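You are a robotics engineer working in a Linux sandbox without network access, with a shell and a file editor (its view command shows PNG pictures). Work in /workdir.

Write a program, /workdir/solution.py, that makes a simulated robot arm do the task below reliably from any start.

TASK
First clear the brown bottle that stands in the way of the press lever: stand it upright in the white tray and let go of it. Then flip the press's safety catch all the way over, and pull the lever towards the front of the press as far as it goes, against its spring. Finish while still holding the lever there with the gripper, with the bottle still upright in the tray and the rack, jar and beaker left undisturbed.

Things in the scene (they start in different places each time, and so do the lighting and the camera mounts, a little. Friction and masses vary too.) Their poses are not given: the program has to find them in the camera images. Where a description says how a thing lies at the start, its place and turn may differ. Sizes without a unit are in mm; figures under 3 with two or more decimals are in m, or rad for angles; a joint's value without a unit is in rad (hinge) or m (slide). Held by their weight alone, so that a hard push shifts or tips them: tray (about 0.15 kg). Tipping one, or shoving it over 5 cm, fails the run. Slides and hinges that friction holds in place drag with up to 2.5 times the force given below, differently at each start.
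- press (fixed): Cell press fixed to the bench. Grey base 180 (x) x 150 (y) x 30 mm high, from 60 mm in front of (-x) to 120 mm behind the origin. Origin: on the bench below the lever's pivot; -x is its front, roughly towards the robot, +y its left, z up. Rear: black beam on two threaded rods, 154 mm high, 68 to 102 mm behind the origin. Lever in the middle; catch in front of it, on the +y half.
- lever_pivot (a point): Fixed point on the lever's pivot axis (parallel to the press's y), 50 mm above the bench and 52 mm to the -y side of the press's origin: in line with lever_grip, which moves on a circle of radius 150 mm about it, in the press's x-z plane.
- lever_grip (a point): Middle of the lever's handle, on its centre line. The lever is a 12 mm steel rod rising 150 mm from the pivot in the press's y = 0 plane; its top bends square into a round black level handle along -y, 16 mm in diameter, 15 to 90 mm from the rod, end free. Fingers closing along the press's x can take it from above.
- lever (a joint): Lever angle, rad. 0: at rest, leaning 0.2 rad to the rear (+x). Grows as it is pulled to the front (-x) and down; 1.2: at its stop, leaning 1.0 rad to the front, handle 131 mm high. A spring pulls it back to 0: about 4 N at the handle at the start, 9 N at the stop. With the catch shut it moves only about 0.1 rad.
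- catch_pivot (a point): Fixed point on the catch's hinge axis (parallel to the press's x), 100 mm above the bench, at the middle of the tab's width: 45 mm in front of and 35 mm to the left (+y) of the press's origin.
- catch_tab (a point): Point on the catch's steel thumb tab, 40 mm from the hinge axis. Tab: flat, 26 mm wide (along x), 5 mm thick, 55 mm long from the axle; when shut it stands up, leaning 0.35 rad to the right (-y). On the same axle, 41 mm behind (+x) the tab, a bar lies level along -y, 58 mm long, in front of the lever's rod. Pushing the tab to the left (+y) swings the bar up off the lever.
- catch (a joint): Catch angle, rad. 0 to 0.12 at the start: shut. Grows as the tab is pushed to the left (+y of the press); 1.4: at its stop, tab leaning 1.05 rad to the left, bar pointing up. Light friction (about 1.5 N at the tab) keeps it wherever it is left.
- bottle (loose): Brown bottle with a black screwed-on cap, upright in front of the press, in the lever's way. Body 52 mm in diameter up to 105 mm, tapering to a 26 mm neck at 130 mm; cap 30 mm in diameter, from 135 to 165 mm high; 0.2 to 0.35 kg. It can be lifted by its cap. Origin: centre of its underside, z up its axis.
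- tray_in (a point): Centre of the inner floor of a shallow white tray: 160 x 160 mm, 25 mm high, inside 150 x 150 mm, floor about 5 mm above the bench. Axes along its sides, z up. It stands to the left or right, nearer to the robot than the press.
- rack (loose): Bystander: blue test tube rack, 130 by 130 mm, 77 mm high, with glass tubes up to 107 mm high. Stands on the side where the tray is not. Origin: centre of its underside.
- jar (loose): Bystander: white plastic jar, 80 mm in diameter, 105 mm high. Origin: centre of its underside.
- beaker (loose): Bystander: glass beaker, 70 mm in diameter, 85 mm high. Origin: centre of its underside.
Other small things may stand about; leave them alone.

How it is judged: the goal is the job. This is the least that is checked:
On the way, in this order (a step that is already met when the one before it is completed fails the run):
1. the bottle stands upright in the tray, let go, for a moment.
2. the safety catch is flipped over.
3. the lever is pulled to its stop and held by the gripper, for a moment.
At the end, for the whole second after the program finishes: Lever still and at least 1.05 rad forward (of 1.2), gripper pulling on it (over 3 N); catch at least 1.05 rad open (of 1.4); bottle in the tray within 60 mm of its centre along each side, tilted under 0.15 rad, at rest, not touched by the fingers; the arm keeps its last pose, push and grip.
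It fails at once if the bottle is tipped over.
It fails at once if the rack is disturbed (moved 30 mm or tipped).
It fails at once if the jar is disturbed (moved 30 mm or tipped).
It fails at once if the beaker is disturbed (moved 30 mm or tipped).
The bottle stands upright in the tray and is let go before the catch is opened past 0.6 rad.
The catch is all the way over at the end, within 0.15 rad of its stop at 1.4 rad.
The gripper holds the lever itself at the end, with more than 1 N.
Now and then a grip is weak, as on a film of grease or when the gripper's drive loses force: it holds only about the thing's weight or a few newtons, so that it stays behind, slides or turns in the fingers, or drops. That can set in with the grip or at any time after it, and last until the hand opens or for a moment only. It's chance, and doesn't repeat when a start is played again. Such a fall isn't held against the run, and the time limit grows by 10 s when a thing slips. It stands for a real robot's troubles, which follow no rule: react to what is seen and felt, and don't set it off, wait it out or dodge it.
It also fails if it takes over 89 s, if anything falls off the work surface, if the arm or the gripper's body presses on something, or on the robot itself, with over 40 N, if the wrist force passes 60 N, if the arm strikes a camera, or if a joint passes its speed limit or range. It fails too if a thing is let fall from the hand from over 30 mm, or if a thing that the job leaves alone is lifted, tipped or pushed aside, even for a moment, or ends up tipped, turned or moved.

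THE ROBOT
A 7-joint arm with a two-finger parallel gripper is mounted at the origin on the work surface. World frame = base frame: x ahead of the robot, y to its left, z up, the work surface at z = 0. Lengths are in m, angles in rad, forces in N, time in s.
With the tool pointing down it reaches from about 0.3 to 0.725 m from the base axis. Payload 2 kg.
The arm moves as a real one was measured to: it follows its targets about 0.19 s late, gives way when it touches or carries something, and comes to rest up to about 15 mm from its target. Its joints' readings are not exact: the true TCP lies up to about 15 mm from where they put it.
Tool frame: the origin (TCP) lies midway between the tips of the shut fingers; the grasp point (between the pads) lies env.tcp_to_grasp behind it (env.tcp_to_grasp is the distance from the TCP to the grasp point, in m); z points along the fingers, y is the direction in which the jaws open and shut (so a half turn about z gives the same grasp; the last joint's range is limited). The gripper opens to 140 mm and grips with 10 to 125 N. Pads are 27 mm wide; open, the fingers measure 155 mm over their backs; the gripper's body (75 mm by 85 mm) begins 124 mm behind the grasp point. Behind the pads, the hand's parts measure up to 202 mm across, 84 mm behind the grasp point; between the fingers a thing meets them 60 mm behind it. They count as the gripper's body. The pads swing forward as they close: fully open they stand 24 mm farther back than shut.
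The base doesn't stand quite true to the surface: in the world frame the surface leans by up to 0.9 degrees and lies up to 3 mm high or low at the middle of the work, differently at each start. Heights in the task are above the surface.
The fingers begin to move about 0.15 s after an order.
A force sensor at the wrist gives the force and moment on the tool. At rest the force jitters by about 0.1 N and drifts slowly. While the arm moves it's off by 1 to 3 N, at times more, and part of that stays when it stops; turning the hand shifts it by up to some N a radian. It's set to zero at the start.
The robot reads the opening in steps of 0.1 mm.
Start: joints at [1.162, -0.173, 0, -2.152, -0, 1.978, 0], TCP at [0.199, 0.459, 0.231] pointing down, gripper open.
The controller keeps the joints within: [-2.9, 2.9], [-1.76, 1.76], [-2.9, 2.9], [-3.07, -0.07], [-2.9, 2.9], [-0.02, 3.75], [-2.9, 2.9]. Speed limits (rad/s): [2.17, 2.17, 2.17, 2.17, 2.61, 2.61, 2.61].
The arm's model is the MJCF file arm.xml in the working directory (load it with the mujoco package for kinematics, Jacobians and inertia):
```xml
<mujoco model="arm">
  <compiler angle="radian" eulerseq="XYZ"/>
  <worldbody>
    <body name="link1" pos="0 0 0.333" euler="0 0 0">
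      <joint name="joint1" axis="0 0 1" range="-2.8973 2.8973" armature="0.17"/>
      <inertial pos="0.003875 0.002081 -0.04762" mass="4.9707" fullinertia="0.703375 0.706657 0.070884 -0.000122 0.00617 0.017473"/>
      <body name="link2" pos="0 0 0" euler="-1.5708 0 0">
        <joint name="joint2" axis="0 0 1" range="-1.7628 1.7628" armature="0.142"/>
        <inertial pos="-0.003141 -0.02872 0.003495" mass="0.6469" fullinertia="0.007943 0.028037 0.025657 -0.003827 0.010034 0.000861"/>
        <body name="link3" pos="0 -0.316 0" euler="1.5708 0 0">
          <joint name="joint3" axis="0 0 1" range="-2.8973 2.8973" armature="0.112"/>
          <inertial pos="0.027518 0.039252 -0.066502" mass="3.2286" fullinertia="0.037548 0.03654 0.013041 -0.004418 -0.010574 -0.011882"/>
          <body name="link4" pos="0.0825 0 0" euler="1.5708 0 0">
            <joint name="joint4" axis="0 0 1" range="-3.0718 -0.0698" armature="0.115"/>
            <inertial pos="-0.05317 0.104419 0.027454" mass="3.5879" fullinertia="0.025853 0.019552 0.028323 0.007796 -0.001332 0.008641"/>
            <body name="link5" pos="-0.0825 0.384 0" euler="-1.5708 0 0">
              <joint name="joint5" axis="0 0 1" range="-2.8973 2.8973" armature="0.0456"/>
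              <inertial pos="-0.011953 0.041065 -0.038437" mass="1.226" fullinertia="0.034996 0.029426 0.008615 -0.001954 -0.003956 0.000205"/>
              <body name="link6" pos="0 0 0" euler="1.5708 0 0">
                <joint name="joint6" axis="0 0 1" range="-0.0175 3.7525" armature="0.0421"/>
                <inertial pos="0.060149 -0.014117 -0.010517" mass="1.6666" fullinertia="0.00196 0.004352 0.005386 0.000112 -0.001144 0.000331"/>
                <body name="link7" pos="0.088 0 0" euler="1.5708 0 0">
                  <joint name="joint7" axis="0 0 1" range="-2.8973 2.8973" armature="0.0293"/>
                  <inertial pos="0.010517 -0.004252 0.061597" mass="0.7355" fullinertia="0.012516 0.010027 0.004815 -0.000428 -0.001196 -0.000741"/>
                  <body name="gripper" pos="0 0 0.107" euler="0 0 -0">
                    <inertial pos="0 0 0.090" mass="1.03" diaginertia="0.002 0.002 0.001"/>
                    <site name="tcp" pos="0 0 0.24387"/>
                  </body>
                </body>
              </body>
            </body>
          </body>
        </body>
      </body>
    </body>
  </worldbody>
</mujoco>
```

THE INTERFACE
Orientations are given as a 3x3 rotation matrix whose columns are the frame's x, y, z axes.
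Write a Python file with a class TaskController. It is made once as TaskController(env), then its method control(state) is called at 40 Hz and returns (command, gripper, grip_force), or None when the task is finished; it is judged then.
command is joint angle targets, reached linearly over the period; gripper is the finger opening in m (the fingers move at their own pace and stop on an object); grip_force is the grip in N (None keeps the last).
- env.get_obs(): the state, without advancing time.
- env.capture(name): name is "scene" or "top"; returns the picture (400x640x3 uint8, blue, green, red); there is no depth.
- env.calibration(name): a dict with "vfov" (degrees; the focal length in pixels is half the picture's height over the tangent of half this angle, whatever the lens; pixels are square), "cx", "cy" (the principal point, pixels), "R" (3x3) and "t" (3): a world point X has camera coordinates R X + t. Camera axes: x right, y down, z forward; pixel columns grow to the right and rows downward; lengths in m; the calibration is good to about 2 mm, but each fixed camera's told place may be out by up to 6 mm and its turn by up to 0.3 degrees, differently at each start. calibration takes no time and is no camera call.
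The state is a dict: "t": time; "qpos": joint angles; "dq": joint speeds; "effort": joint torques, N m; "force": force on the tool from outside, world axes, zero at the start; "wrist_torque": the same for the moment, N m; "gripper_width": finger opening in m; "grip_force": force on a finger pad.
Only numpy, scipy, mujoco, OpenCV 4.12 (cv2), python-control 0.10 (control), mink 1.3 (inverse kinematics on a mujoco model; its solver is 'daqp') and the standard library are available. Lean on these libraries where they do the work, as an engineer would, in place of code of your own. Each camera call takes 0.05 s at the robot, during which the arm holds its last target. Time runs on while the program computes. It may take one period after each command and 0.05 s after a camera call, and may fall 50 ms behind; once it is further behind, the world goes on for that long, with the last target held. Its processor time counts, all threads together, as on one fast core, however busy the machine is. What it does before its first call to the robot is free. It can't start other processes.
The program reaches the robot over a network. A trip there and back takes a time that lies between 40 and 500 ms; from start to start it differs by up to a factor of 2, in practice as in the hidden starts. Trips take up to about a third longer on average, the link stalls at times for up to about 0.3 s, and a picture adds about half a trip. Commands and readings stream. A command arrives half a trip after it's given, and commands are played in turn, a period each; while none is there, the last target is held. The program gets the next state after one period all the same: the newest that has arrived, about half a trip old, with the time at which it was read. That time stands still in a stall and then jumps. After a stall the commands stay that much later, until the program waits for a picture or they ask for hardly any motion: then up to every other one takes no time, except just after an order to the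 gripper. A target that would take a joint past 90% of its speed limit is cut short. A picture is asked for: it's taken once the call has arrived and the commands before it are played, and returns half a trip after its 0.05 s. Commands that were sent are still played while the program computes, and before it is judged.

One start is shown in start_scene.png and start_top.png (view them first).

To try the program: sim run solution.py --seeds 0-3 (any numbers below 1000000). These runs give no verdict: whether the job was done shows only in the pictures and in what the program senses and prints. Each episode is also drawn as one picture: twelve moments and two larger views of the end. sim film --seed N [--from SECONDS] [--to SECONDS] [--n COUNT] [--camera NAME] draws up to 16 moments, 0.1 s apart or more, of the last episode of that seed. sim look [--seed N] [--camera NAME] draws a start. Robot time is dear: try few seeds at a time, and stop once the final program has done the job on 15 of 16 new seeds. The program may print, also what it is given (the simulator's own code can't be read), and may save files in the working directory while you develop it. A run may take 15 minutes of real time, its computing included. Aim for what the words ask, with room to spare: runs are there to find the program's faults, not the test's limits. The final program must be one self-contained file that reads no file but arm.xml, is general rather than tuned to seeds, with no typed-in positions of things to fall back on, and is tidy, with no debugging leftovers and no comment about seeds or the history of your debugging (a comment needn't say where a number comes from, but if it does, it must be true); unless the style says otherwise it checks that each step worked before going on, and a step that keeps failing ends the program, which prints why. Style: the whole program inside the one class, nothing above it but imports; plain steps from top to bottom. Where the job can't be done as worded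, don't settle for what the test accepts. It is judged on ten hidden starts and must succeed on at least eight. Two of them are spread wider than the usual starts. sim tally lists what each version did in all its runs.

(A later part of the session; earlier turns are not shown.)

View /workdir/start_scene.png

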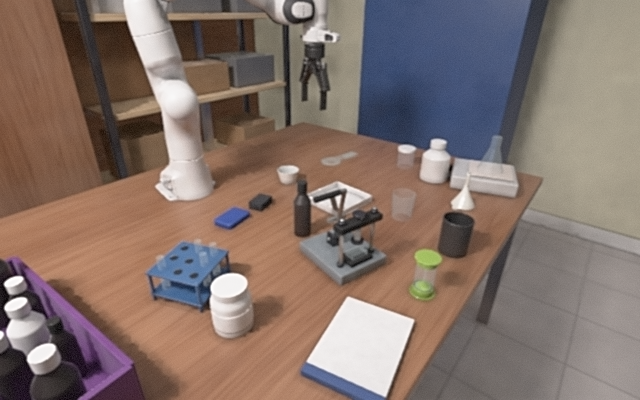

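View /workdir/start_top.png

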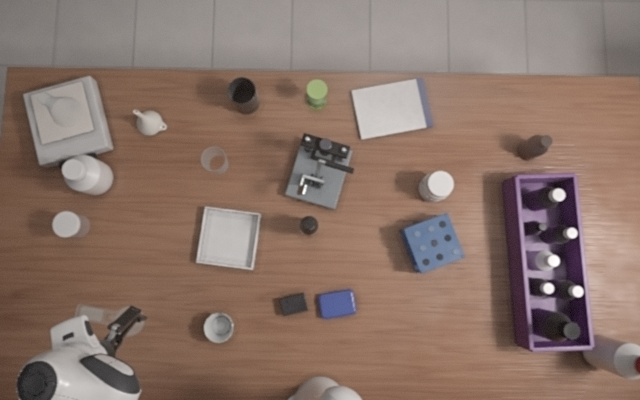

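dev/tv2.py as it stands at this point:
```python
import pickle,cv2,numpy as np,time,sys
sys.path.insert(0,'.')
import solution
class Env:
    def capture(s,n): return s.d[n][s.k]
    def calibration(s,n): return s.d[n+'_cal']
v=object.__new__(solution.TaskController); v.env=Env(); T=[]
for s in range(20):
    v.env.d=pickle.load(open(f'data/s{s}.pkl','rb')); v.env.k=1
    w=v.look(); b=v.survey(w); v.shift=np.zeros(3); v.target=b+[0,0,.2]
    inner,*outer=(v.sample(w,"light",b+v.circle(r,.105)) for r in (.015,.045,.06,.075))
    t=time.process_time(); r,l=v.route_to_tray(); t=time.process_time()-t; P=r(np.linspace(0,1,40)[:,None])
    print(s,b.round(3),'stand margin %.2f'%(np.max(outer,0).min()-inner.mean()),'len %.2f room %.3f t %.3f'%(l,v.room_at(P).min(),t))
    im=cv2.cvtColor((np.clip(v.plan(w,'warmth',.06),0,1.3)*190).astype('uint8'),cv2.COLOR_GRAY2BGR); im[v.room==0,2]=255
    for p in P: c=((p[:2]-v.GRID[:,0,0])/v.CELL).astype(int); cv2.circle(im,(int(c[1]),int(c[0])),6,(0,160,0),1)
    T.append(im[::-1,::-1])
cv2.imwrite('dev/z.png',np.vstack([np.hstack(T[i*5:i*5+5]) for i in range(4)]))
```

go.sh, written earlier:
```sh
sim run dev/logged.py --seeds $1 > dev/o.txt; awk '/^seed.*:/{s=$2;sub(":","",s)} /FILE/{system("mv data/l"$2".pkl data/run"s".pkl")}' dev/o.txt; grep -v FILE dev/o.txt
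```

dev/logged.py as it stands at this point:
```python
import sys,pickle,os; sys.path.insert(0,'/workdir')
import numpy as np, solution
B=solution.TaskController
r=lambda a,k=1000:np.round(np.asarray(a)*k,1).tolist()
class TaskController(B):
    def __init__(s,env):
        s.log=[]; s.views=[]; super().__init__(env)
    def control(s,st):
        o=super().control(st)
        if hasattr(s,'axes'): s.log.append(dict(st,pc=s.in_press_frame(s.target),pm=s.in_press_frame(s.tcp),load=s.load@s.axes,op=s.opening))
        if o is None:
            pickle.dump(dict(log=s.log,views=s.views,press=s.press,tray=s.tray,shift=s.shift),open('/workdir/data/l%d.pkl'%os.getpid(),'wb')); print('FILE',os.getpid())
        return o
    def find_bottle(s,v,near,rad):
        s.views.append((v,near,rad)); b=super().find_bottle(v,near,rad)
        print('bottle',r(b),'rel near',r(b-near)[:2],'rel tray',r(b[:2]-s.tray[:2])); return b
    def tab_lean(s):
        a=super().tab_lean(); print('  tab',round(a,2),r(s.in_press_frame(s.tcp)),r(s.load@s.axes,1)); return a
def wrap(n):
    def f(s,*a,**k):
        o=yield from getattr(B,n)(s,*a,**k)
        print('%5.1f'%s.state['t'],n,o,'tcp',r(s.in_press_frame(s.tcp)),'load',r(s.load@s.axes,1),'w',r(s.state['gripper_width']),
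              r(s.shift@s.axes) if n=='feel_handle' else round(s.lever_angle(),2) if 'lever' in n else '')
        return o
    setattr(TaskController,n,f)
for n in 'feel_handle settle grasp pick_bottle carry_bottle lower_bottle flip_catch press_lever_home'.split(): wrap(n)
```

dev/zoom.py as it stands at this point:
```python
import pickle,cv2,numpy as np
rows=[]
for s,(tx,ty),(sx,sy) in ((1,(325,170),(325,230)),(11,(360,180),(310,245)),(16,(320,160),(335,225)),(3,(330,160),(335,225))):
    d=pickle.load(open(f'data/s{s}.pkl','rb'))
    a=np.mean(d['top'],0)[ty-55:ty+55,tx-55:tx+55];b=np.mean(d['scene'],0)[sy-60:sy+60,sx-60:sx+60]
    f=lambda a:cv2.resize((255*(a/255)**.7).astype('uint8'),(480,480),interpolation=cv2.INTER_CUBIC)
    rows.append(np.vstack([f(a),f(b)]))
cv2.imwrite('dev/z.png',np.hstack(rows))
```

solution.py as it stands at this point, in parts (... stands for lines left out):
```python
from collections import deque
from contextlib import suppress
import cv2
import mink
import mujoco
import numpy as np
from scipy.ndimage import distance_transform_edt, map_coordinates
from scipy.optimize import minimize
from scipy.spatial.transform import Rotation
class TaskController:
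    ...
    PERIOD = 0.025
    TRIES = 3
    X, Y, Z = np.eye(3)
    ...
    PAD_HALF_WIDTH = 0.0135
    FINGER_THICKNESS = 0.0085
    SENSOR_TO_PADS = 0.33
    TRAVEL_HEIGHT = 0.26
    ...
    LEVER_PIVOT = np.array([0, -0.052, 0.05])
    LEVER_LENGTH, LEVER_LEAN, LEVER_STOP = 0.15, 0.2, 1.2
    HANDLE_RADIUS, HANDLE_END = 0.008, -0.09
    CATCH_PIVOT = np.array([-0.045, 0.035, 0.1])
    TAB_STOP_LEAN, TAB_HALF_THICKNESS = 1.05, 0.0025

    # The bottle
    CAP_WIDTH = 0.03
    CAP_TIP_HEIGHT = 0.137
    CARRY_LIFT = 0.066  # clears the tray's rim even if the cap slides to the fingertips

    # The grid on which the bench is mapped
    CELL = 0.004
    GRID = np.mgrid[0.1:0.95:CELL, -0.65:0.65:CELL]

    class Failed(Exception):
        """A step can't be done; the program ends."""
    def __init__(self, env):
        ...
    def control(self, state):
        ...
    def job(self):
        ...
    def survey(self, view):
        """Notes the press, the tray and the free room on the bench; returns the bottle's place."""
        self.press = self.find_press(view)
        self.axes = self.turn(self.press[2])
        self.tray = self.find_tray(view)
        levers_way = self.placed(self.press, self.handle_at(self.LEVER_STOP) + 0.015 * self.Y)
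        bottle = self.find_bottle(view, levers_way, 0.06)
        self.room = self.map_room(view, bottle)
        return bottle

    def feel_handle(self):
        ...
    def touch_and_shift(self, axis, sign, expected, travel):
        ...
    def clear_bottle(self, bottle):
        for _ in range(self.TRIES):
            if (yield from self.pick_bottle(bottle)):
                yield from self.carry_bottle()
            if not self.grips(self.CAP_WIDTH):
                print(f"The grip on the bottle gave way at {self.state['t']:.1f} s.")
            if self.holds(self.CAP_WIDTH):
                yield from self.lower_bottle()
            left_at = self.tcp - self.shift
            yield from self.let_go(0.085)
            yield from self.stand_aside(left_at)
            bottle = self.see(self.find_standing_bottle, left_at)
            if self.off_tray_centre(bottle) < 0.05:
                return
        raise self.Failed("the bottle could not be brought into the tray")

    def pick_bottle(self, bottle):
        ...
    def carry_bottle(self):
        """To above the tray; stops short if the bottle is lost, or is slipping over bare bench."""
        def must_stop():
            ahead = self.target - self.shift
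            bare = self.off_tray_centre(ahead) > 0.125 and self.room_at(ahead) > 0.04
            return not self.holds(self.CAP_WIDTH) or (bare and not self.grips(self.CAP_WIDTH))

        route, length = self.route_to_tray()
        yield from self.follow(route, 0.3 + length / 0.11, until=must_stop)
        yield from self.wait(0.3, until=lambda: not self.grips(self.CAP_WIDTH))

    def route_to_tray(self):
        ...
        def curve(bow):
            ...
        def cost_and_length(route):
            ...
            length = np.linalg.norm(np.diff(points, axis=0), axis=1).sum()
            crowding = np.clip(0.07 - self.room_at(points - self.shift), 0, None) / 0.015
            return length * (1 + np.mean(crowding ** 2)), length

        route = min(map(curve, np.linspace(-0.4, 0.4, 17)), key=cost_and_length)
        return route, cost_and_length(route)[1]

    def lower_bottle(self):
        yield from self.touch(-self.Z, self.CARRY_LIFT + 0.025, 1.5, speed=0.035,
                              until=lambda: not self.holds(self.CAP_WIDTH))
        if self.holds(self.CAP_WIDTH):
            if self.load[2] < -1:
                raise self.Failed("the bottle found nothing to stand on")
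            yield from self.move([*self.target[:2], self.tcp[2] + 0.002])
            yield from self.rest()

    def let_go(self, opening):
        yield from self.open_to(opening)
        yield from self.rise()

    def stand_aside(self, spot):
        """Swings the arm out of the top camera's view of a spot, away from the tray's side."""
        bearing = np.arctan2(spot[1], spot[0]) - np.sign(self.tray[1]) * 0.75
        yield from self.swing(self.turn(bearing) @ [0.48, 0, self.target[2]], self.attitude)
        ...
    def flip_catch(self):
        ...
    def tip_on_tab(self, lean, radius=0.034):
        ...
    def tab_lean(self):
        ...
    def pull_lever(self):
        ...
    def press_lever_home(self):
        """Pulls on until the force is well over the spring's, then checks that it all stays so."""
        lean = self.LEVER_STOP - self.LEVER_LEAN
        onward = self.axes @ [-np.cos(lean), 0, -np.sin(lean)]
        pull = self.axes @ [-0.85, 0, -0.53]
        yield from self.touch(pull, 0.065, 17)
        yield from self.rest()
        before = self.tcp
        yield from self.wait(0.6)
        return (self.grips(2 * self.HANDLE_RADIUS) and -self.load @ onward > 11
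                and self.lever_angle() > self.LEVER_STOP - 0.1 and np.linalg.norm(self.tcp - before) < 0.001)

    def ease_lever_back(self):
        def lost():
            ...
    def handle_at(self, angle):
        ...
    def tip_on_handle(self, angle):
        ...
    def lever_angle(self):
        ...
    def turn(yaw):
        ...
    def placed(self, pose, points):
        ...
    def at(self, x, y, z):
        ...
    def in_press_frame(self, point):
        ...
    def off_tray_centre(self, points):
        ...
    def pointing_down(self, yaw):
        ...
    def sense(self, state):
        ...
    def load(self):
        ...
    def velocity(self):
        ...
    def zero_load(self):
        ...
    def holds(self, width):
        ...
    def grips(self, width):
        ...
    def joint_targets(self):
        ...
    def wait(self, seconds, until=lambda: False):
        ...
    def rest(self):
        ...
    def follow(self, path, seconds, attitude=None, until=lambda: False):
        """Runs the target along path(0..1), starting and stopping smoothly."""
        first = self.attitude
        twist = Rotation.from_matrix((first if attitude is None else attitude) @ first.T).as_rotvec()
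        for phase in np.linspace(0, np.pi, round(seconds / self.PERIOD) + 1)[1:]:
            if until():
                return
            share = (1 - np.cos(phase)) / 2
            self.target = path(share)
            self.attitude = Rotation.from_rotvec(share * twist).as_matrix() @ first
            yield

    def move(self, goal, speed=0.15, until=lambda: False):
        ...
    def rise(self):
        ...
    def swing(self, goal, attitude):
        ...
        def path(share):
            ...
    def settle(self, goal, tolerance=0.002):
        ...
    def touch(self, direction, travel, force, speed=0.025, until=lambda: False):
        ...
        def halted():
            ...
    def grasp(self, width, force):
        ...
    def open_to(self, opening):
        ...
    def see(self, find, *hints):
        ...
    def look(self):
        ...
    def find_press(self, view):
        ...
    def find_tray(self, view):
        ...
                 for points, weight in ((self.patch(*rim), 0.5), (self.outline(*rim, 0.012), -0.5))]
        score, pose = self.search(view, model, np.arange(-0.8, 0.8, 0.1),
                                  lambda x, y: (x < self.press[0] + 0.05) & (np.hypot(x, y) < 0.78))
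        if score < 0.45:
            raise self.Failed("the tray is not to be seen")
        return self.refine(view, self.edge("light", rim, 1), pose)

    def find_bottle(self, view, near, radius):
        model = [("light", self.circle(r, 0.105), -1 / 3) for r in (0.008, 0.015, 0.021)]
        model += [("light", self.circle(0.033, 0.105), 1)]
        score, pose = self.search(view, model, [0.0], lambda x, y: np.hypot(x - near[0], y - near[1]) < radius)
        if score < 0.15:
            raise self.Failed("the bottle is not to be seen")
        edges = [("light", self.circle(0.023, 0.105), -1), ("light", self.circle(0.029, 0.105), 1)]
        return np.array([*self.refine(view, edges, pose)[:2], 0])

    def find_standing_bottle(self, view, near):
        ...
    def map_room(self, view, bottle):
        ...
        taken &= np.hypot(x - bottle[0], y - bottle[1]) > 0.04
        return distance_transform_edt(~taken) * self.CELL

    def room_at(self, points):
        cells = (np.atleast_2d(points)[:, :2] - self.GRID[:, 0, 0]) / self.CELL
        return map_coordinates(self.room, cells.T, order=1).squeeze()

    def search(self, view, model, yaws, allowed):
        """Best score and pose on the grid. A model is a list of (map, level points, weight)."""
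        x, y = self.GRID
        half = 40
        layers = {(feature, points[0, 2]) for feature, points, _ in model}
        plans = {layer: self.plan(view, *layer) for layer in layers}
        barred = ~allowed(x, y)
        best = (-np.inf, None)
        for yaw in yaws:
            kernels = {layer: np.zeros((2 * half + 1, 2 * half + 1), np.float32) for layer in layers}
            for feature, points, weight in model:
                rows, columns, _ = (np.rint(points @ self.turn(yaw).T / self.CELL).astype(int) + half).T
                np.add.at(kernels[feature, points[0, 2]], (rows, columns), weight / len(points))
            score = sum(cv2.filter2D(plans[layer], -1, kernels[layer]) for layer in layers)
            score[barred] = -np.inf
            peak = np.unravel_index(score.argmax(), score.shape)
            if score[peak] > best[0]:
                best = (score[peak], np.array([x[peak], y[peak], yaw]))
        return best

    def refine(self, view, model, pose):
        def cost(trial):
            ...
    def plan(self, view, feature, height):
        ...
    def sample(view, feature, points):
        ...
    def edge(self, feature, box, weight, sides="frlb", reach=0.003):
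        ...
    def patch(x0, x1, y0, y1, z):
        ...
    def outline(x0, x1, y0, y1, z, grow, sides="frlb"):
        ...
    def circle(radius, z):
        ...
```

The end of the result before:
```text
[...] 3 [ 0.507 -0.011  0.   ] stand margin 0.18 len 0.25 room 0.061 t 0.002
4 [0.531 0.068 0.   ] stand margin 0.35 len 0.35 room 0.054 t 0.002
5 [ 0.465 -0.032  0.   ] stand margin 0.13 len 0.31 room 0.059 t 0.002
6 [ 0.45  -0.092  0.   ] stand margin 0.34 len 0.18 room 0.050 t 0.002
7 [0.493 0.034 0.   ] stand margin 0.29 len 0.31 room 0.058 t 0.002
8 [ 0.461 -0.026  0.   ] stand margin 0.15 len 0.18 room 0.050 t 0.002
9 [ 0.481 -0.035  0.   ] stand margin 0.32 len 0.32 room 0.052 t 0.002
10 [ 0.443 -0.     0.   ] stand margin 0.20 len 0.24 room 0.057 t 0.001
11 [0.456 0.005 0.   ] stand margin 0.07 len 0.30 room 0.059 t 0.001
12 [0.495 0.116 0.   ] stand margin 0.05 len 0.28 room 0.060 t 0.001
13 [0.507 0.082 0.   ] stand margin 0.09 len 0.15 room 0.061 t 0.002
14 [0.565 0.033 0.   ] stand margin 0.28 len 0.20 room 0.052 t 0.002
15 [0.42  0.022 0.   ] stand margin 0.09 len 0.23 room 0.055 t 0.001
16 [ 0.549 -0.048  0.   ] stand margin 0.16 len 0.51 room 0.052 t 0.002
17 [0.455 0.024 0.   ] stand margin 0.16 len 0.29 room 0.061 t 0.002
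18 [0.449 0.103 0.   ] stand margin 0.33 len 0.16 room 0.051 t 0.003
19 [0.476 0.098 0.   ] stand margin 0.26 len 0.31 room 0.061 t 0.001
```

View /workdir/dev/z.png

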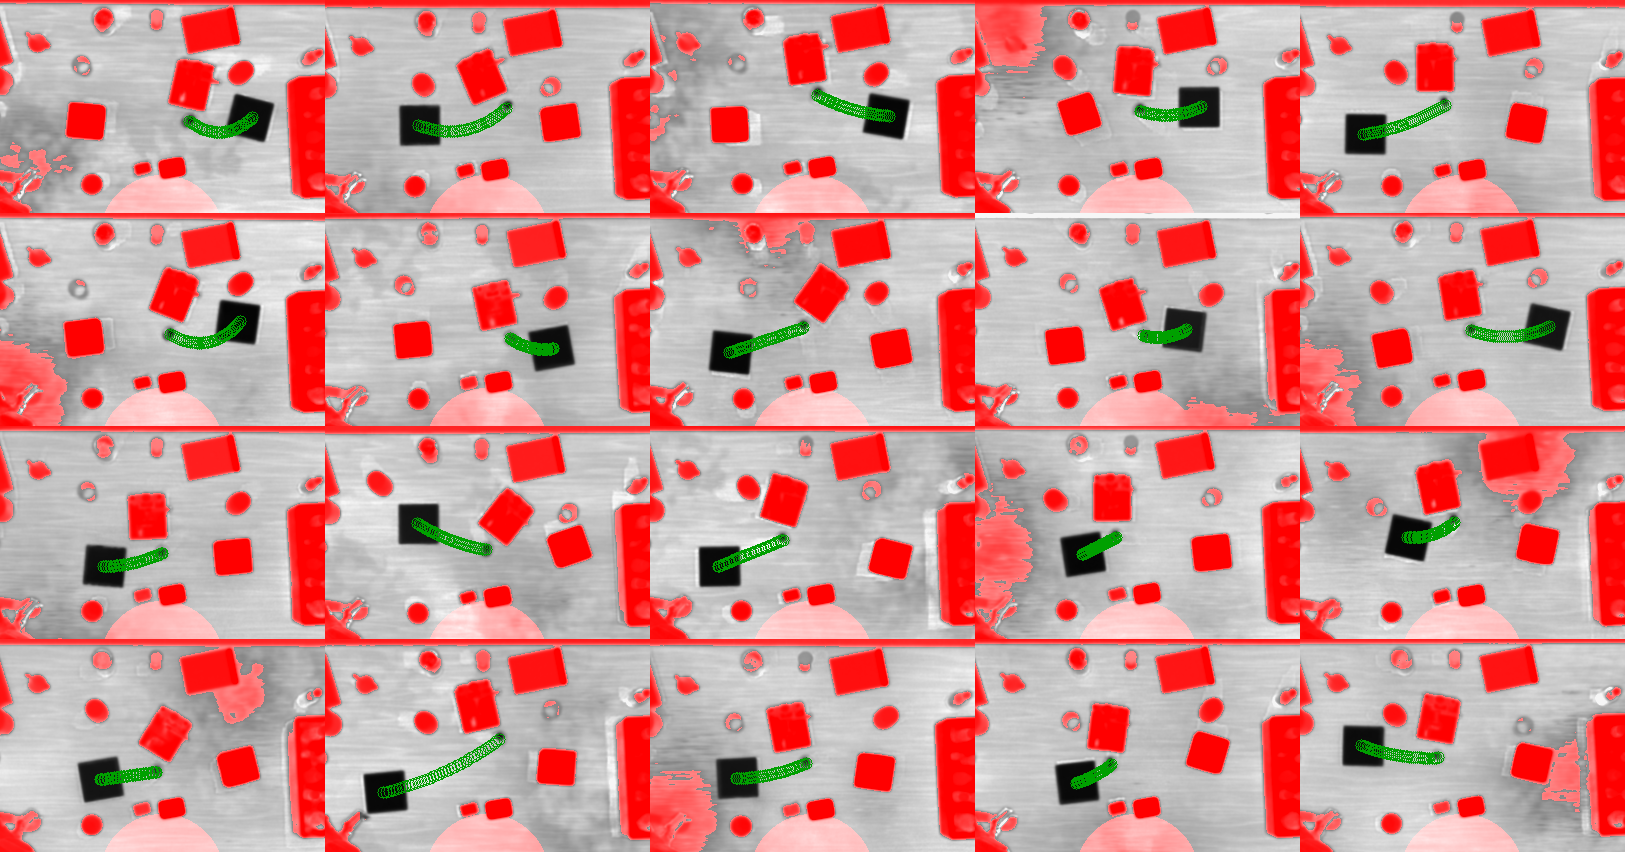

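```bash
cd /workdir; cat > dev/ed.py <<'E'
s=open('solution.py').read()
def between(a,b,new):
    global s
    i=s.index(a); j=s.index(b,i); s=s[:i]+new+s[j:]
def rep(a,b):
    global s
    assert s.count(a)==1,a
    s=s.replace(a,b)
def save(): open('solution.py','w').write(s)
E
python - <<'E'
exec(open('dev/ed.py').read())
rep('TRIES = 3','TRIES = 4')
between('    def lower_bottle','    def let_go','''    def lower_bottle(self):
        def lost():
            return not self.holds(self.CAP_WIDTH)

        self.zero_load()
        if (yield from self.touch(-self.Z, self.CARRY_LIFT + 0.03, 3.5, speed=0.035, until=lost)):
            yield from self.move([*self.target[:2], self.tcp[2] + 0.002])
            yield from self.rest()
        elif not lost():
            raise self.Failed("the bottle found nothing to stand on")

''')
rep('''        yield from self.wait(0.3, until=lambda: not self.grips(self.CAP_WIDTH))''','''        yield from self.wait(0.5, until=lambda: not self.grips(self.CAP_WIDTH))''')
rep('self.see(self.find_standing_bottle, left_at)','self.see(self.find_bottle, left_at)')
rep('self.find_bottle(view, levers_way, 0.06)','self.find_bottle(view, levers_way)')
between('    def find_bottle','    def search','''    def find_bottle(self, view, near):
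        """By the dark disc of its shoulder."""
        def ring(radius):
            return self.circle(radius, 0.105)

        model = [("light", ring(r), -1 / 3) for r in (0.008, 0.015, 0.021)] + [("light", ring(0.033), 1)]
        score, pose = self.search(view, model, [0.0], lambda x, y: np.hypot(x - near[0], y - near[1]) < 0.06)
        if score < 0.15:
            raise self.Failed("the bottle is not to be seen")
        edges = [("light", ring(0.023), -1), ("light", ring(0.029), 1)]
        bottle = np.array([*self.refine(view, edges, pose)[:2], 0])
        # Against the white tray, a lying bottle shows as dark running far out in some direction.
        inner, *outer = (self.sample(view, "light", bottle + ring(r)) for r in (0.015, 0.045, 0.06, 0.075))
        if self.off_tray_centre(bottle) < 0.08 and np.max(outer, axis=0).min() < inner.mean() + 0.1:
            raise self.Failed("the bottle is lying in the tray")
        return bottle

    def map_room(self, view, bottle):
        """Each cell's distance from the nearest thing other than bench, bottle and tray."""
        x, y = self.GRID
        warmth = self.plan(view, "warmth", 0.06)
        around = cv2.medianBlur(np.uint8(np.clip(warmth, 0, 2) * 100), 41) / 100
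        taken = (warmth < 0.45) | (warmth < around - 0.17) | (np.hypot(x, y) < 0.25)
        taken &= self.off_tray_centre(np.dstack([x, y])) > 0.1
        taken &= np.hypot(x - bottle[0], y - bottle[1]) > 0.04
        return distance_transform_edt(~taken) * self.CELL

    def room_at(self, points):
        cells = (np.atleast_2d(points)[:, :2] - self.GRID[:, 0, 0]) / self.CELL
        return map_coordinates(self.room, cells.T, order=1).squeeze()

''')
save()
E
python dev/tv2.py | awk '{print $1,$(NF-4),$(NF-2)}' | tr '\n' ';'
python - <<'E'
s=open('dev/logged.py').read()
s=s.replace("def find_bottle(s,v,near,rad):","def find_bottle(s,v,near):").replace("s.views.append((v,near,rad)); b=super().find_bottle(v,near,rad)","b=super().find_bottle(v,near)")
s=s.replace("        if o is None:\n","        if o is None:\n            s.views=[(s.env.capture(c),s.env.calibration(c)) for c in ('top','scene')]\n")
s=s.replace("feel_handle settle grasp","feel_handle grasp")
open('dev/logged.py','w').write(s)
open('dev/fault.py','w').write(s+'''
import json
MODE=open('/workdir/dev/mode').read().strip()
L=TaskController
class TaskController(L):
    k=None; done=False
    def carry_bottle(s):
        if s.k is None and MODE in('weak','drop'): s.k=-40
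        yield from L.carry_bottle(s)
    def press_lever_home(s):
        if MODE=='weak' and not s.done: s.done=True; s.k=0
        return (yield from L.press_lever_home(s))
    def control(s,st):
        if s.k is not None:
            s.k+=1
            if s.opening>0: s.k=10**6
            if MODE=='weak' and 0<s.k<10**6: st=dict(st,grip_force=15.)
            if MODE=='drop' and 8<s.k<10**6: st=dict(st,gripper_width=0.,grip_force=0.)
        o=L.control(s,st)
        if o and MODE=='drop' and s.k is not None and 0<s.k<10**6: o=(o[0],.034,o[2])
        return o
''')
E
sed -i 's#dev/logged.py#${2:-dev/logged.py}#' dev/go.sh
echo weak > dev/mode; sh dev/go.sh 4 dev/fault.py; echo drop > dev/mode; sh dev/go.sh 9,16 dev/fault.py
```

View /workdir/dev/z.png

```text
0 0.28 0.051;1 0.38 0.055;2 0.30 0.053;3 0.25 0.061;4 0.35 0.053;5 0.31 0.059;6 0.18 0.050;7 0.31 0.059;8 0.18 0.049;9 0.32 0.053;10 0.24 0.057;11 0.29 0.064;12 0.28 0.059;13 0.15 0.063;14 0.20 0.054;15 0.23 0.055;16 0.51 0.049;17 0.29 0.059;18 0.16 0.051;19 0.31 0.061;seed 4: ran (81.55 s, 0.53 s of it while the program computed)
  peaks (forces smoothed over 0.04 s; joint_speed as a share of its limit): {'wrist_N': 17.02, 'joint_speed': 0.52}
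  printed:
    bottle [531.5, 67.8, 0.0] rel near [6.6, -0.3] rel tray [117.5, -327.4]
     16.1 feel_handle None tcp [31.6, -110.7, 219.4] load [-0.0, 0.1, -1.5] w -0.0 [14.9, -4.7, 6.5]
     20.6 grasp True tcp [-120.3, -38.2, 137.1] load [-0.1, -1.6, 1.4] w 27.5 
     22.1 pick_bottle True tcp [-113.3, -37.6, 192.7] load [0.0, -0.0, -2.6] w 27.5 
     23.1 carry_bottle None tcp [-124.0, -4.0, 194.4] load [0.1, -0.2, -2.9] w 27.5 
    The grip on the bottle gave way at 23.1 s.
     26.0 lower_bottle None tcp [-150.6, 25.5, 137.0] load [-1.2, -0.5, 5.4] w 27.5 
    bottle [496.5, 129.9, 0.0] rel near [-2.6, -0.0] rel tray [82.4, -265.3]
     35.1 grasp True tcp [-153.7, 24.7, 137.3] load [0.0, -0.4, 0.4] w 27.5 
     36.5 pick_bottle True tcp [-146.8, 26.2, 192.2] load [-0.0, -0.1, -2.5] w 27.5 
     39.9 carry_bottle None tcp [-230.7, 287.5, 195.2] load [-0.1, 0.2, -2.7] w 27.5 
     42.7 lower_bottle None tcp [-230.7, 287.3, 142.5] load [-1.5, -2.1, 6.2] w 27.5 
    bottle [414.3, 385.6, 0.0] rel near [1.7, -4.2] rel tray [0.3, -9.6]
      tab 1.12 [-50.3, 55.8, 116.8] [-3.4, -2.2, 8.0]
     53.8 flip_catch None tcp [-48.6, 51.0, 226.6] load [-0.1, 0.0, -0.0] w -0.0 
     57.8 grasp True tcp [29.4, -51.1, 176.1] load [-0.4, 0.2, 0.2] w 13.9 
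     64.9 press_lever_home False tcp [-125.6, -47.4, 108.4] load [13.8, 3.9, 11.1] w 13.9 1.22
    The lever was not held at its stop at 64.9 s.
     72.3 grasp True tcp [29.4, -50.8, 176.3] load [-0.4, 0.1, -0.1] w 13.9 
     79.7 press_lever_home True tcp [-125.7, -47.1, 108.6] load [13.8, 4.0, 10.7] w 13.9 1.22
    Done after 79.7 s: holding the lever at its stop.
seed 4 drawn, picture: /workdir/pics/film_36_4.png
1 run
seed 9: ran (57.92 s, 0.42 s of it while the program computed)
  peaks (forces smoothed over 0.04 s; joint_speed as a share of its limit): {'wrist_N': 6.17, 'joint_speed': 0.44}
  printed:
    bottle [480.5, -34.5, 0.0] rel near [3.5, 22.5] rel tray [-15.9, 314.5]
     15.4 feel_handle None tcp [32.5, -110.4, 223.9] load [-0.0, -0.0, -1.0] w -0.0 [1.3, -8.9, 3.5]
     20.0 grasp True tcp [-118.5, -15.0, 137.9] load [0.1, -0.4, 0.1] w 27.5 
     21.5 pick_bottle True tcp [-113.0, -16.5, 191.1] load [-0.0, -0.1, -2.9] w 27.5 
     22.7 carry_bottle None tcp [-142.7, -69.1, 193.6] load [-0.0, -0.1, -3.2] w 0.0 
    The grip on the bottle gave way at 22.7 s.
    bottle [523.5, -134.3, 0.0] rel near [57.0, -42.8] rel tray [27.1, 214.7]
    No firm grip at 30.6 s.
    No firm grip at 31.9 s.
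     32.4 grasp False tcp [-95.7, -120.4, 136.8] load [-0.0, -0.0, -0.0] w 59.8 
     32.4 pick_bottle False tcp [-95.7, -120.4, 136.8] load [-0.0, -0.0, -0.0] w 59.8 
    The grip on the bottle gave way at 32.4 s.
    bottle [524.5, -136.7, 0.0] rel near [2.6, -3.1] rel tray [28.1, 212.3]
    No firm grip at 40.9 s.
    No firm grip at 42.1 s.
     42.6 grasp False tcp [-95.2, -123.0, 136.8] load [-0.0, -0.0, 0.1] w 57.8 
     42.6 pick_bottle False tcp [-95.2, -123.0, 136.8] load [-0.0, -0.0, 0.1] w 57.8 
    The grip on the bottle gave way at 42.6 s.
    bottle [524.3, -136.4, 0.0] rel near [1.5, -0.3] rel tray [27.9, 212.6]
    No firm grip at 50.9 s.
    No firm grip at 52.1 s.
     52.6 grasp False tcp [-95.3, -122.7, 136.8] load [0.0, -0.0, 0.0] w 59.8 
     52.6 pick_bottle False tcp [-95.3, -122.7, 136.8] load [0.0, -0.0, 0.0] w 59.8 
    The grip on the bottle gave way at 52.6 s.
    bottle [524.7, -136.0, 0.0] rel near [2.0, -0.3] rel tray [28.3, 213.0]
    Stopped after 56.1 s: the bottle could not be brought into the tray.
seed 16: ran (64.66 s, 0.39 s of it while the program computed)
  peaks (forces smoothed over 0.04 s; joint_speed as a share of its limit): {'wrist_N': 19.39, 'joint_speed': 0.56}
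  printed:
    bottle [548.4, -47.7, 0.0] rel near [9.5, -12.7] rel tray [212.1, -463.7]
     16.1 feel_handle None tcp [29.0, -110.1, 226.4] load [-0.0, 0.0, -0.4] w -0.0 [11.5, -3.3, 7.6]
     20.6 grasp True tcp [-120.5, -51.2, 137.2] load [0.0, -0.5, -0.3] w 27.5 
     22.1 pick_bottle True tcp [-114.5, -53.3, 192.1] load [-0.1, -0.1, -3.1] w 27.5 
     23.4 carry_bottle None tcp [-131.2, -15.7, 194.0] load [0.2, -0.2, -2.9] w 0.0 
    The grip on the bottle gave way at 23.4 s.
    bottle [519.4, -8.8, 0.0] rel near [-9.5, 6.7] rel tray [183.1, -424.9]
     31.4 grasp True tcp [-139.5, -7.0, 137.4] load [0.2, 0.8, 0.4] w 27.3 
     32.9 pick_bottle True tcp [-135.1, -8.4, 191.2] load [-0.0, -0.1, -3.1] w 26.7 
     38.0 carry_bottle None tcp [-213.1, 443.9, 194.5] load [0.1, 0.2, -3.2] w 26.7 
     40.5 lower_bottle None tcp [-212.7, 444.3, 145.7] load [-1.3, -1.9, 5.9] w 26.7 
    bottle [333.9, 402.3, 0.0] rel near [-1.7, -7.5] rel tray [-2.4, -13.8]
      tab 1.14 [-41.1, 57.5, 117.0] [-1.6, -1.8, 8.7]
     51.7 flip_catch None tcp [-38.7, 52.3, 228.0] load [-0.0, 0.0, -0.1] w -0.0 
     56.1 grasp True tcp [29.3, -51.9, 175.7] load [0.1, 0.3, -1.0] w 14.4 
     63.0 press_lever_home True tcp [-125.8, -47.9, 109.6] load [14.3, 6.3, 12.3] w 14.0 1.21
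    Done after 63.0 s: holding the lever at its stop.
seed 9 drawn, picture: /workdir/pics/film_38_9.png
seed 16 drawn, picture: /workdir/pics/film_38_16.png
2 run
```

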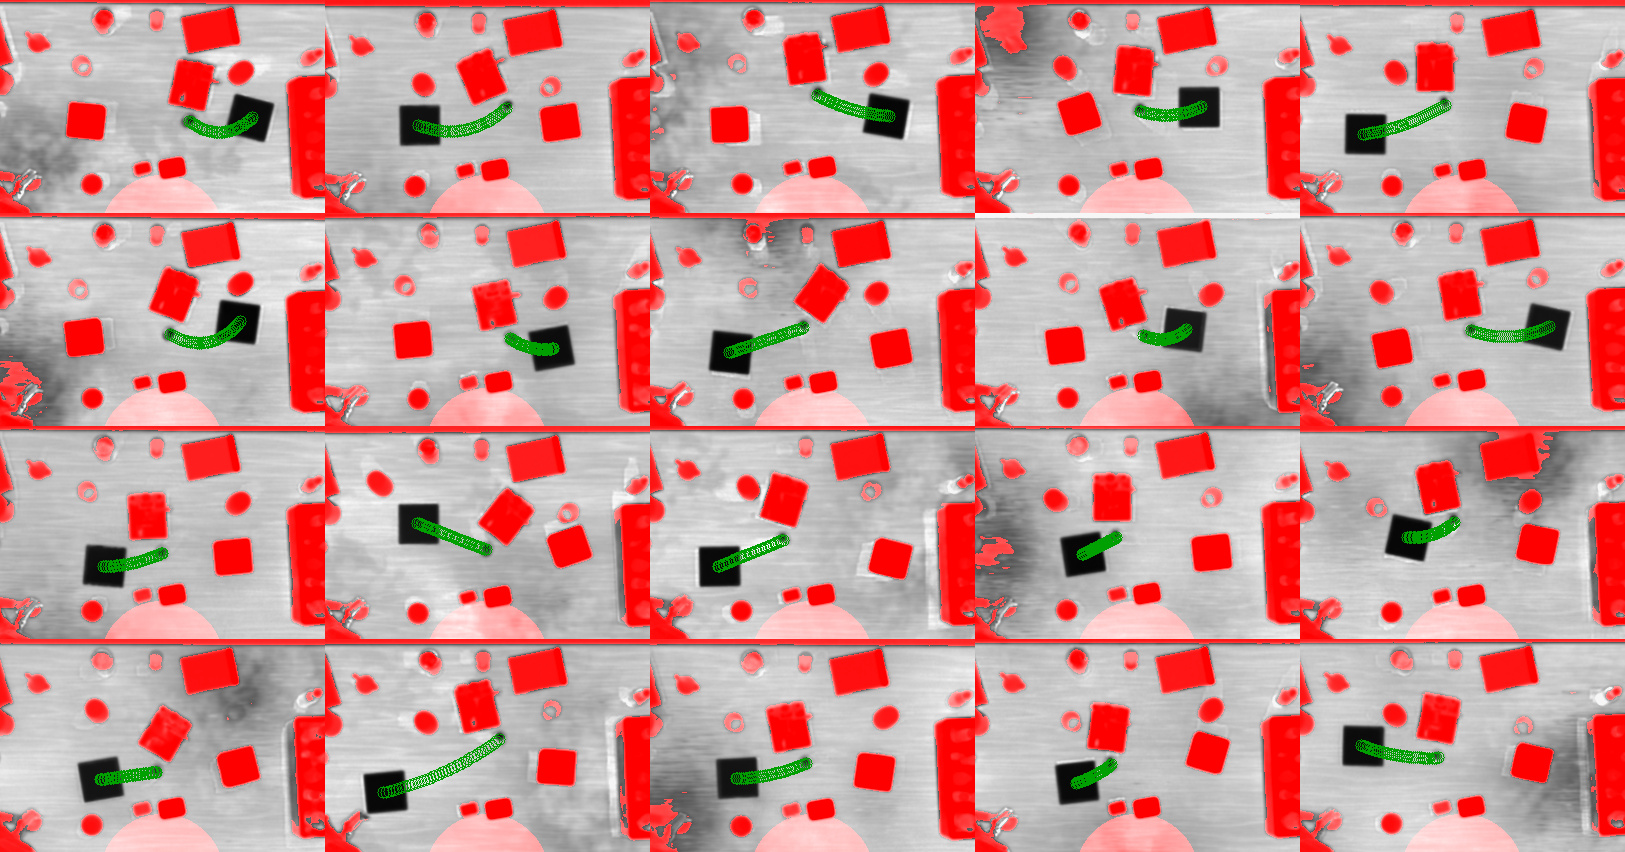

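```bash
cd /workdir; sim film --seed 9 --from 22.2 --to 23.7 --n 12
```

View /workdir/pics/film_38_9.png

```text
picture: /workdir/pics/part_1_9.png
```

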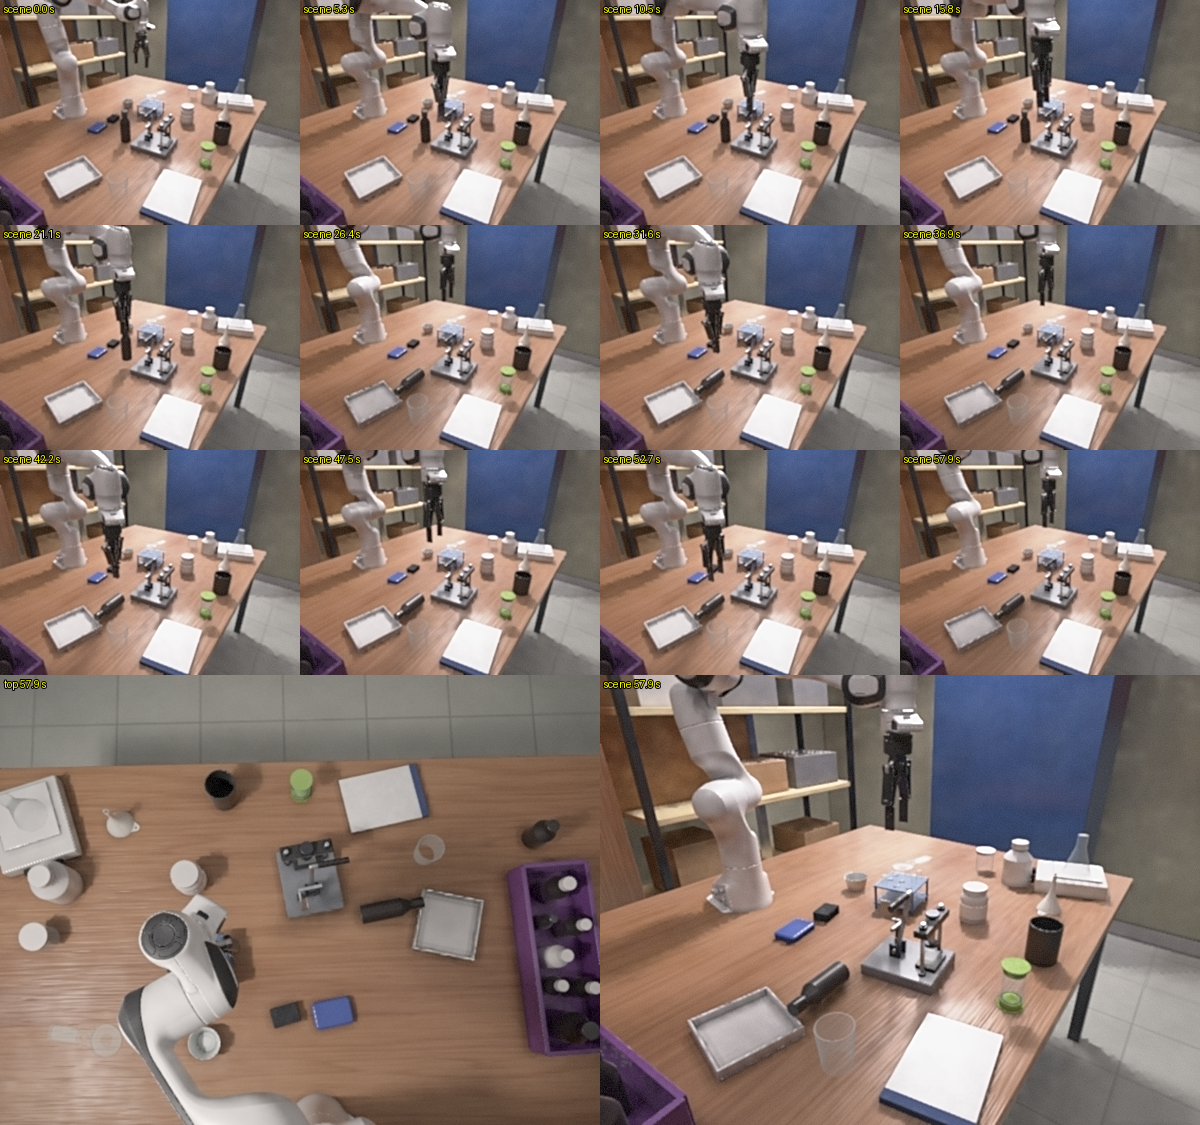

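```bash
cd /workdir; python - <<'E'
exec(open('dev/ed.py').read())
rep('CAP_TIP_HEIGHT = 0.137','CAP_TIP_HEIGHT = 0.135')
rep('''  # clears the tray's rim even if the cap slides to the fingertips
''','''  # clears the tray's rim even if the cap slides well down the pads
    CARRY_SPEED = 0.07  # slow, so that a bottle that slips out is less likely to topple
''')
rep('0.3 + length / 0.11','0.45 + length / self.CARRY_SPEED')
rep('''        for phase in np.linspace(0, np.pi, round(seconds / self.PERIOD) + 1)[1:]:
            if until():
                return
            share = (1 - np.cos(phase)) / 2
''','''        times = np.arange(self.PERIOD / 2, seconds, self.PERIOD)
        ramp = np.minimum(times, seconds - times) / min(0.6, seconds / 2)
        pace = np.sin(np.pi / 2 * np.minimum(ramp, 1))
        for share in np.cumsum(pace) / pace.sum():
            if until():
                return
''')
rep('The grip on the bottle gave way at','No firm hold of the bottle at')
rep('''[-0.85, 0, -0.53]''','''[-0.9, 0, -0.44]''')
rep('self.touch(pull, 0.065, 17)','self.touch(pull, 0.08, 19, speed=0.03)')
rep('3.5, speed=0.035, until=lost','3.5, speed=0.04, until=lost')
save()
E
echo drop > dev/mode; sed -i 's/s.k=-40/s.k=-60/' dev/fault.py; sh dev/go.sh 9,5 dev/fault.py
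```

```text
seed 9: ran (58.03 s, 0.46 s of it while the program computed)
  peaks (forces smoothed over 0.04 s; joint_speed as a share of its limit): {'wrist_N': 6.17, 'joint_speed': 0.44}
  printed:
    bottle [480.5, -34.5, 0.0] rel near [3.5, 22.5] rel tray [-15.9, 314.5]
     15.2 feel_handle None tcp [32.5, -110.5, 225.5] load [-0.0, -0.0, 0.3] w -0.0 [1.3, -8.9, 3.4]
     19.8 grasp True tcp [-118.6, -15.0, 135.9] load [-0.0, -0.4, 0.3] w 27.6 
     21.3 pick_bottle True tcp [-113.0, -16.6, 189.1] load [-0.1, -0.1, -3.6] w 27.6 
     23.0 carry_bottle None tcp [-154.4, -89.8, 191.7] load [-0.1, -0.2, -4.1] w 0.0 
    No firm hold of the bottle at 23.0 s.
    bottle [477.7, -163.3, 0.0] rel near [19.0, -49.4] rel tray [-18.7, 185.7]
    No firm grip at 31.0 s.
    No firm grip at 32.2 s.
     32.7 grasp False tcp [-145.8, -140.6, 135.1] load [-0.0, 0.0, 0.0] w 59.8 
     32.7 pick_bottle False tcp [-145.8, -140.6, 135.1] load [-0.0, 0.0, 0.0] w 59.8 
    No firm hold of the bottle at 32.7 s.
    bottle [477.4, -163.0, 0.0] rel near [1.2, -0.6] rel tray [-19.0, 186.0]
    No firm grip at 41.1 s.
    No firm grip at 42.3 s.
     42.8 grasp False tcp [-146.1, -140.2, 135.1] load [-0.0, 0.0, 0.1] w 57.8 
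     42.8 pick_bottle False tcp [-146.1, -140.2, 135.1] load [-0.0, 0.0, 0.1] w 57.8 
    No firm hold of the bottle at 42.8 s.
    bottle [477.5, -162.7, 0.0] rel near [1.6, -0.7] rel tray [-18.9, 186.3]
    No firm grip at 51.0 s.
    No firm grip at 52.2 s.
     52.7 grasp False tcp [-145.9, -140.0, 135.1] load [-0.0, -0.0, 0.1] w 59.8 
     52.7 pick_bottle False tcp [-145.9, -140.0, 135.1] load [-0.0, -0.0, 0.1] w 59.8 
    No firm hold of the bottle at 52.7 s.
    bottle [477.0, -162.1, 0.0] rel near [1.0, -0.3] rel tray [-19.4, 186.9]
    Stopped after 56.2 s: the bottle could not be brought into the tray.
seed 5: ran (58.36 s, 0.42 s of it while the program computed)
  peaks (forces smoothed over 0.04 s; joint_speed as a share of its limit): {'wrist_N': 6.2, 'joint_speed': 0.34}
  printed:
    bottle [465.1, -31.8, 0.0] rel near [-1.9, -3.8] rel tray [-51.0, 280.0]
     16.0 feel_handle None tcp [31.7, -108.3, 206.8] load [0.0, -0.0, -1.3] w -0.0 [14.6, -5.8, 2.0]
     20.0 grasp True tcp [-127.6, -41.8, 135.4] load [0.1, 0.2, 0.3] w 27.6 
     21.5 pick_bottle True tcp [-122.1, -40.2, 190.5] load [0.1, -0.0, -2.2] w 27.6 
     23.2 carry_bottle None tcp [-116.1, -129.1, 193.3] load [0.1, -0.1, -2.6] w 0.0 
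    No firm hold of the bottle at 23.2 s.
    bottle [470.9, -62.6, 0.0] rel near [28.1, 54.8] rel tray [-45.1, 249.2]
    No firm grip at 30.7 s.
    No firm grip at 31.9 s.
     32.3 grasp False tcp [-111.7, -68.0, 135.2] load [0.0, -0.0, 0.1] w 57.8 
     32.3 pick_bottle False tcp [-111.7, -68.0, 135.2] load [0.0, -0.0, 0.1] w 57.8 
    No firm hold of the bottle at 32.3 s.
    bottle [497.6, -38.1, 0.0] rel near [28.4, 24.0] rel tray [-18.5, 273.7]
    No firm grip at 41.1 s.
    No firm grip at 42.3 s.
     42.8 grasp False tcp [-95.5, -35.4, 135.1] load [0.0, 0.0, 0.1] w 61.9 
     42.8 pick_bottle False tcp [-95.5, -35.4, 135.1] load [0.0, 0.0, 0.1] w 61.9 
    No firm hold of the bottle at 42.8 s.
    bottle [524.6, 32.3, 0.0] rel near [28.4, 69.9] rel tray [8.5, 344.1]
    No firm grip at 51.4 s.
    No firm grip at 52.6 s.
     53.0 grasp False tcp [-96.0, 39.2, 134.8] load [0.0, -0.0, -0.2] w 57.8 
     53.0 pick_bottle False tcp [-96.0, 39.2, 134.8] load [0.0, -0.0, -0.2] w 57.8 
    No firm hold of the bottle at 53.0 s.
    bottle [524.4, 32.9, 0.0] rel near [1.6, 0.9] rel tray [8.3, 344.7]
    Stopped after 56.6 s: the bottle could not be brought into the tray.
seed 5 drawn, picture: /workdir/pics/film_40_5.png
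seed 9 drawn, picture: /workdir/pics/film_40_9.png
2 run
```

```bash
cd /workdir; sim film --seed 5 --from 22.9 --to 24.4 --n 16; ls -t pics | head -1
```

```text
picture: /workdir/pics/part_2_5.png
part_2_5.png
```

View /workdir/pics/part_2_5.png

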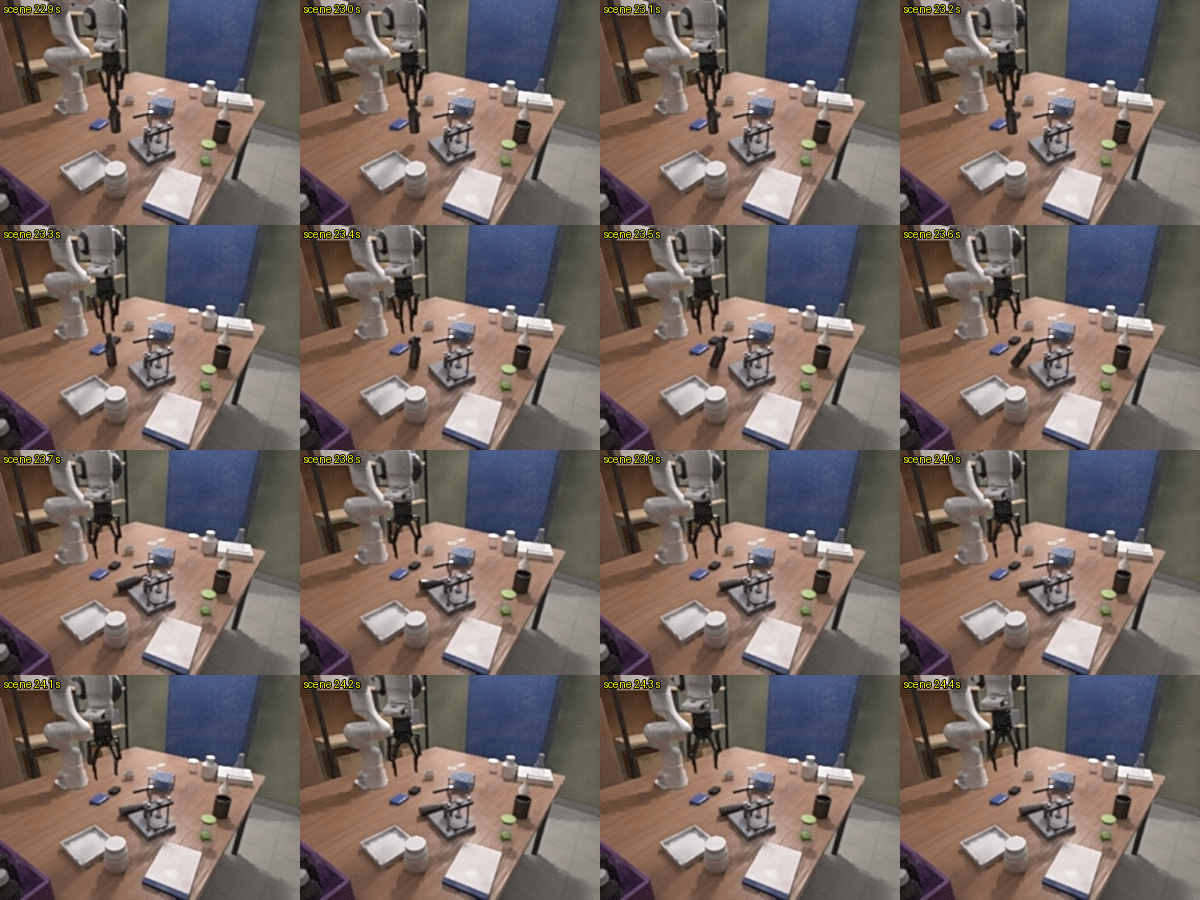

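```bash
cd /workdir; cat > dev/ly.py <<'E'
import pickle,numpy as np,sys
sys.path.insert(0,'.')
import solution
class Env:
    def capture(s,n): return s.im
    def calibration(s,n): return s.cal
v=object.__new__(solution.TaskController); v.env=Env()
def rep(n,w,b):
    inner,*outer=(v.sample(w,"light",b+v.circle(r,.105)) for r in (.015,.04,.055,.07))
    print(n,'inner %.2f ray %.2f'%(inner.mean(),np.max(outer,0).min()))
for s in range(20):
    d=pickle.load(open(f'data/s{s}.pkl','rb')); v.env.im,v.env.cal=d['top'][0],d['top_cal']; w=v.look(); rep(s,w,v.survey(w))
for s,near in((9,[.459,-.114]),(5,[.443,-.117]),(4,[.414,.39]),(16,[.335,.41])):
    d=pickle.load(open(f'data/run{s}.pkl','rb')); v.env.im,v.env.cal=d['views'][0]; v.tray=d['tray']; w=v.look(); rep(('end',s),w,v.find_bottle(w,near))
E
python dev/ly.py
```

```text
0 inner -0.48 ray -0.35
1 inner -0.54 ray -0.22
2 inner -0.65 ray -0.38
3 inner -0.60 ray -0.45
4 inner -0.78 ray -0.40
5 inner -0.54 ray -0.41
6 inner -0.58 ray -0.24
7 inner -0.60 ray -0.33
8 inner -0.54 ray -0.50
9 inner -0.64 ray -0.30
10 inner -0.44 ray -0.24
11 inner -0.43 ray -0.37
12 inner -0.57 ray -0.52
13 inner -0.41 ray -0.35
14 inner -0.60 ray -0.32
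15 inner -0.46 ray -0.36
16 inner -0.64 ray -0.47
17 inner -0.43 ray -0.27
18 inner -0.62 ray -0.27
19 inner -0.57 ray -0.33
('end', 9) inner -0.72 ray -0.68
('end', 5) inner -0.82 ray -0.81
('end', 4) inner -0.64 ray 0.11
('end', 16) inner -0.88 ray 0.08
```

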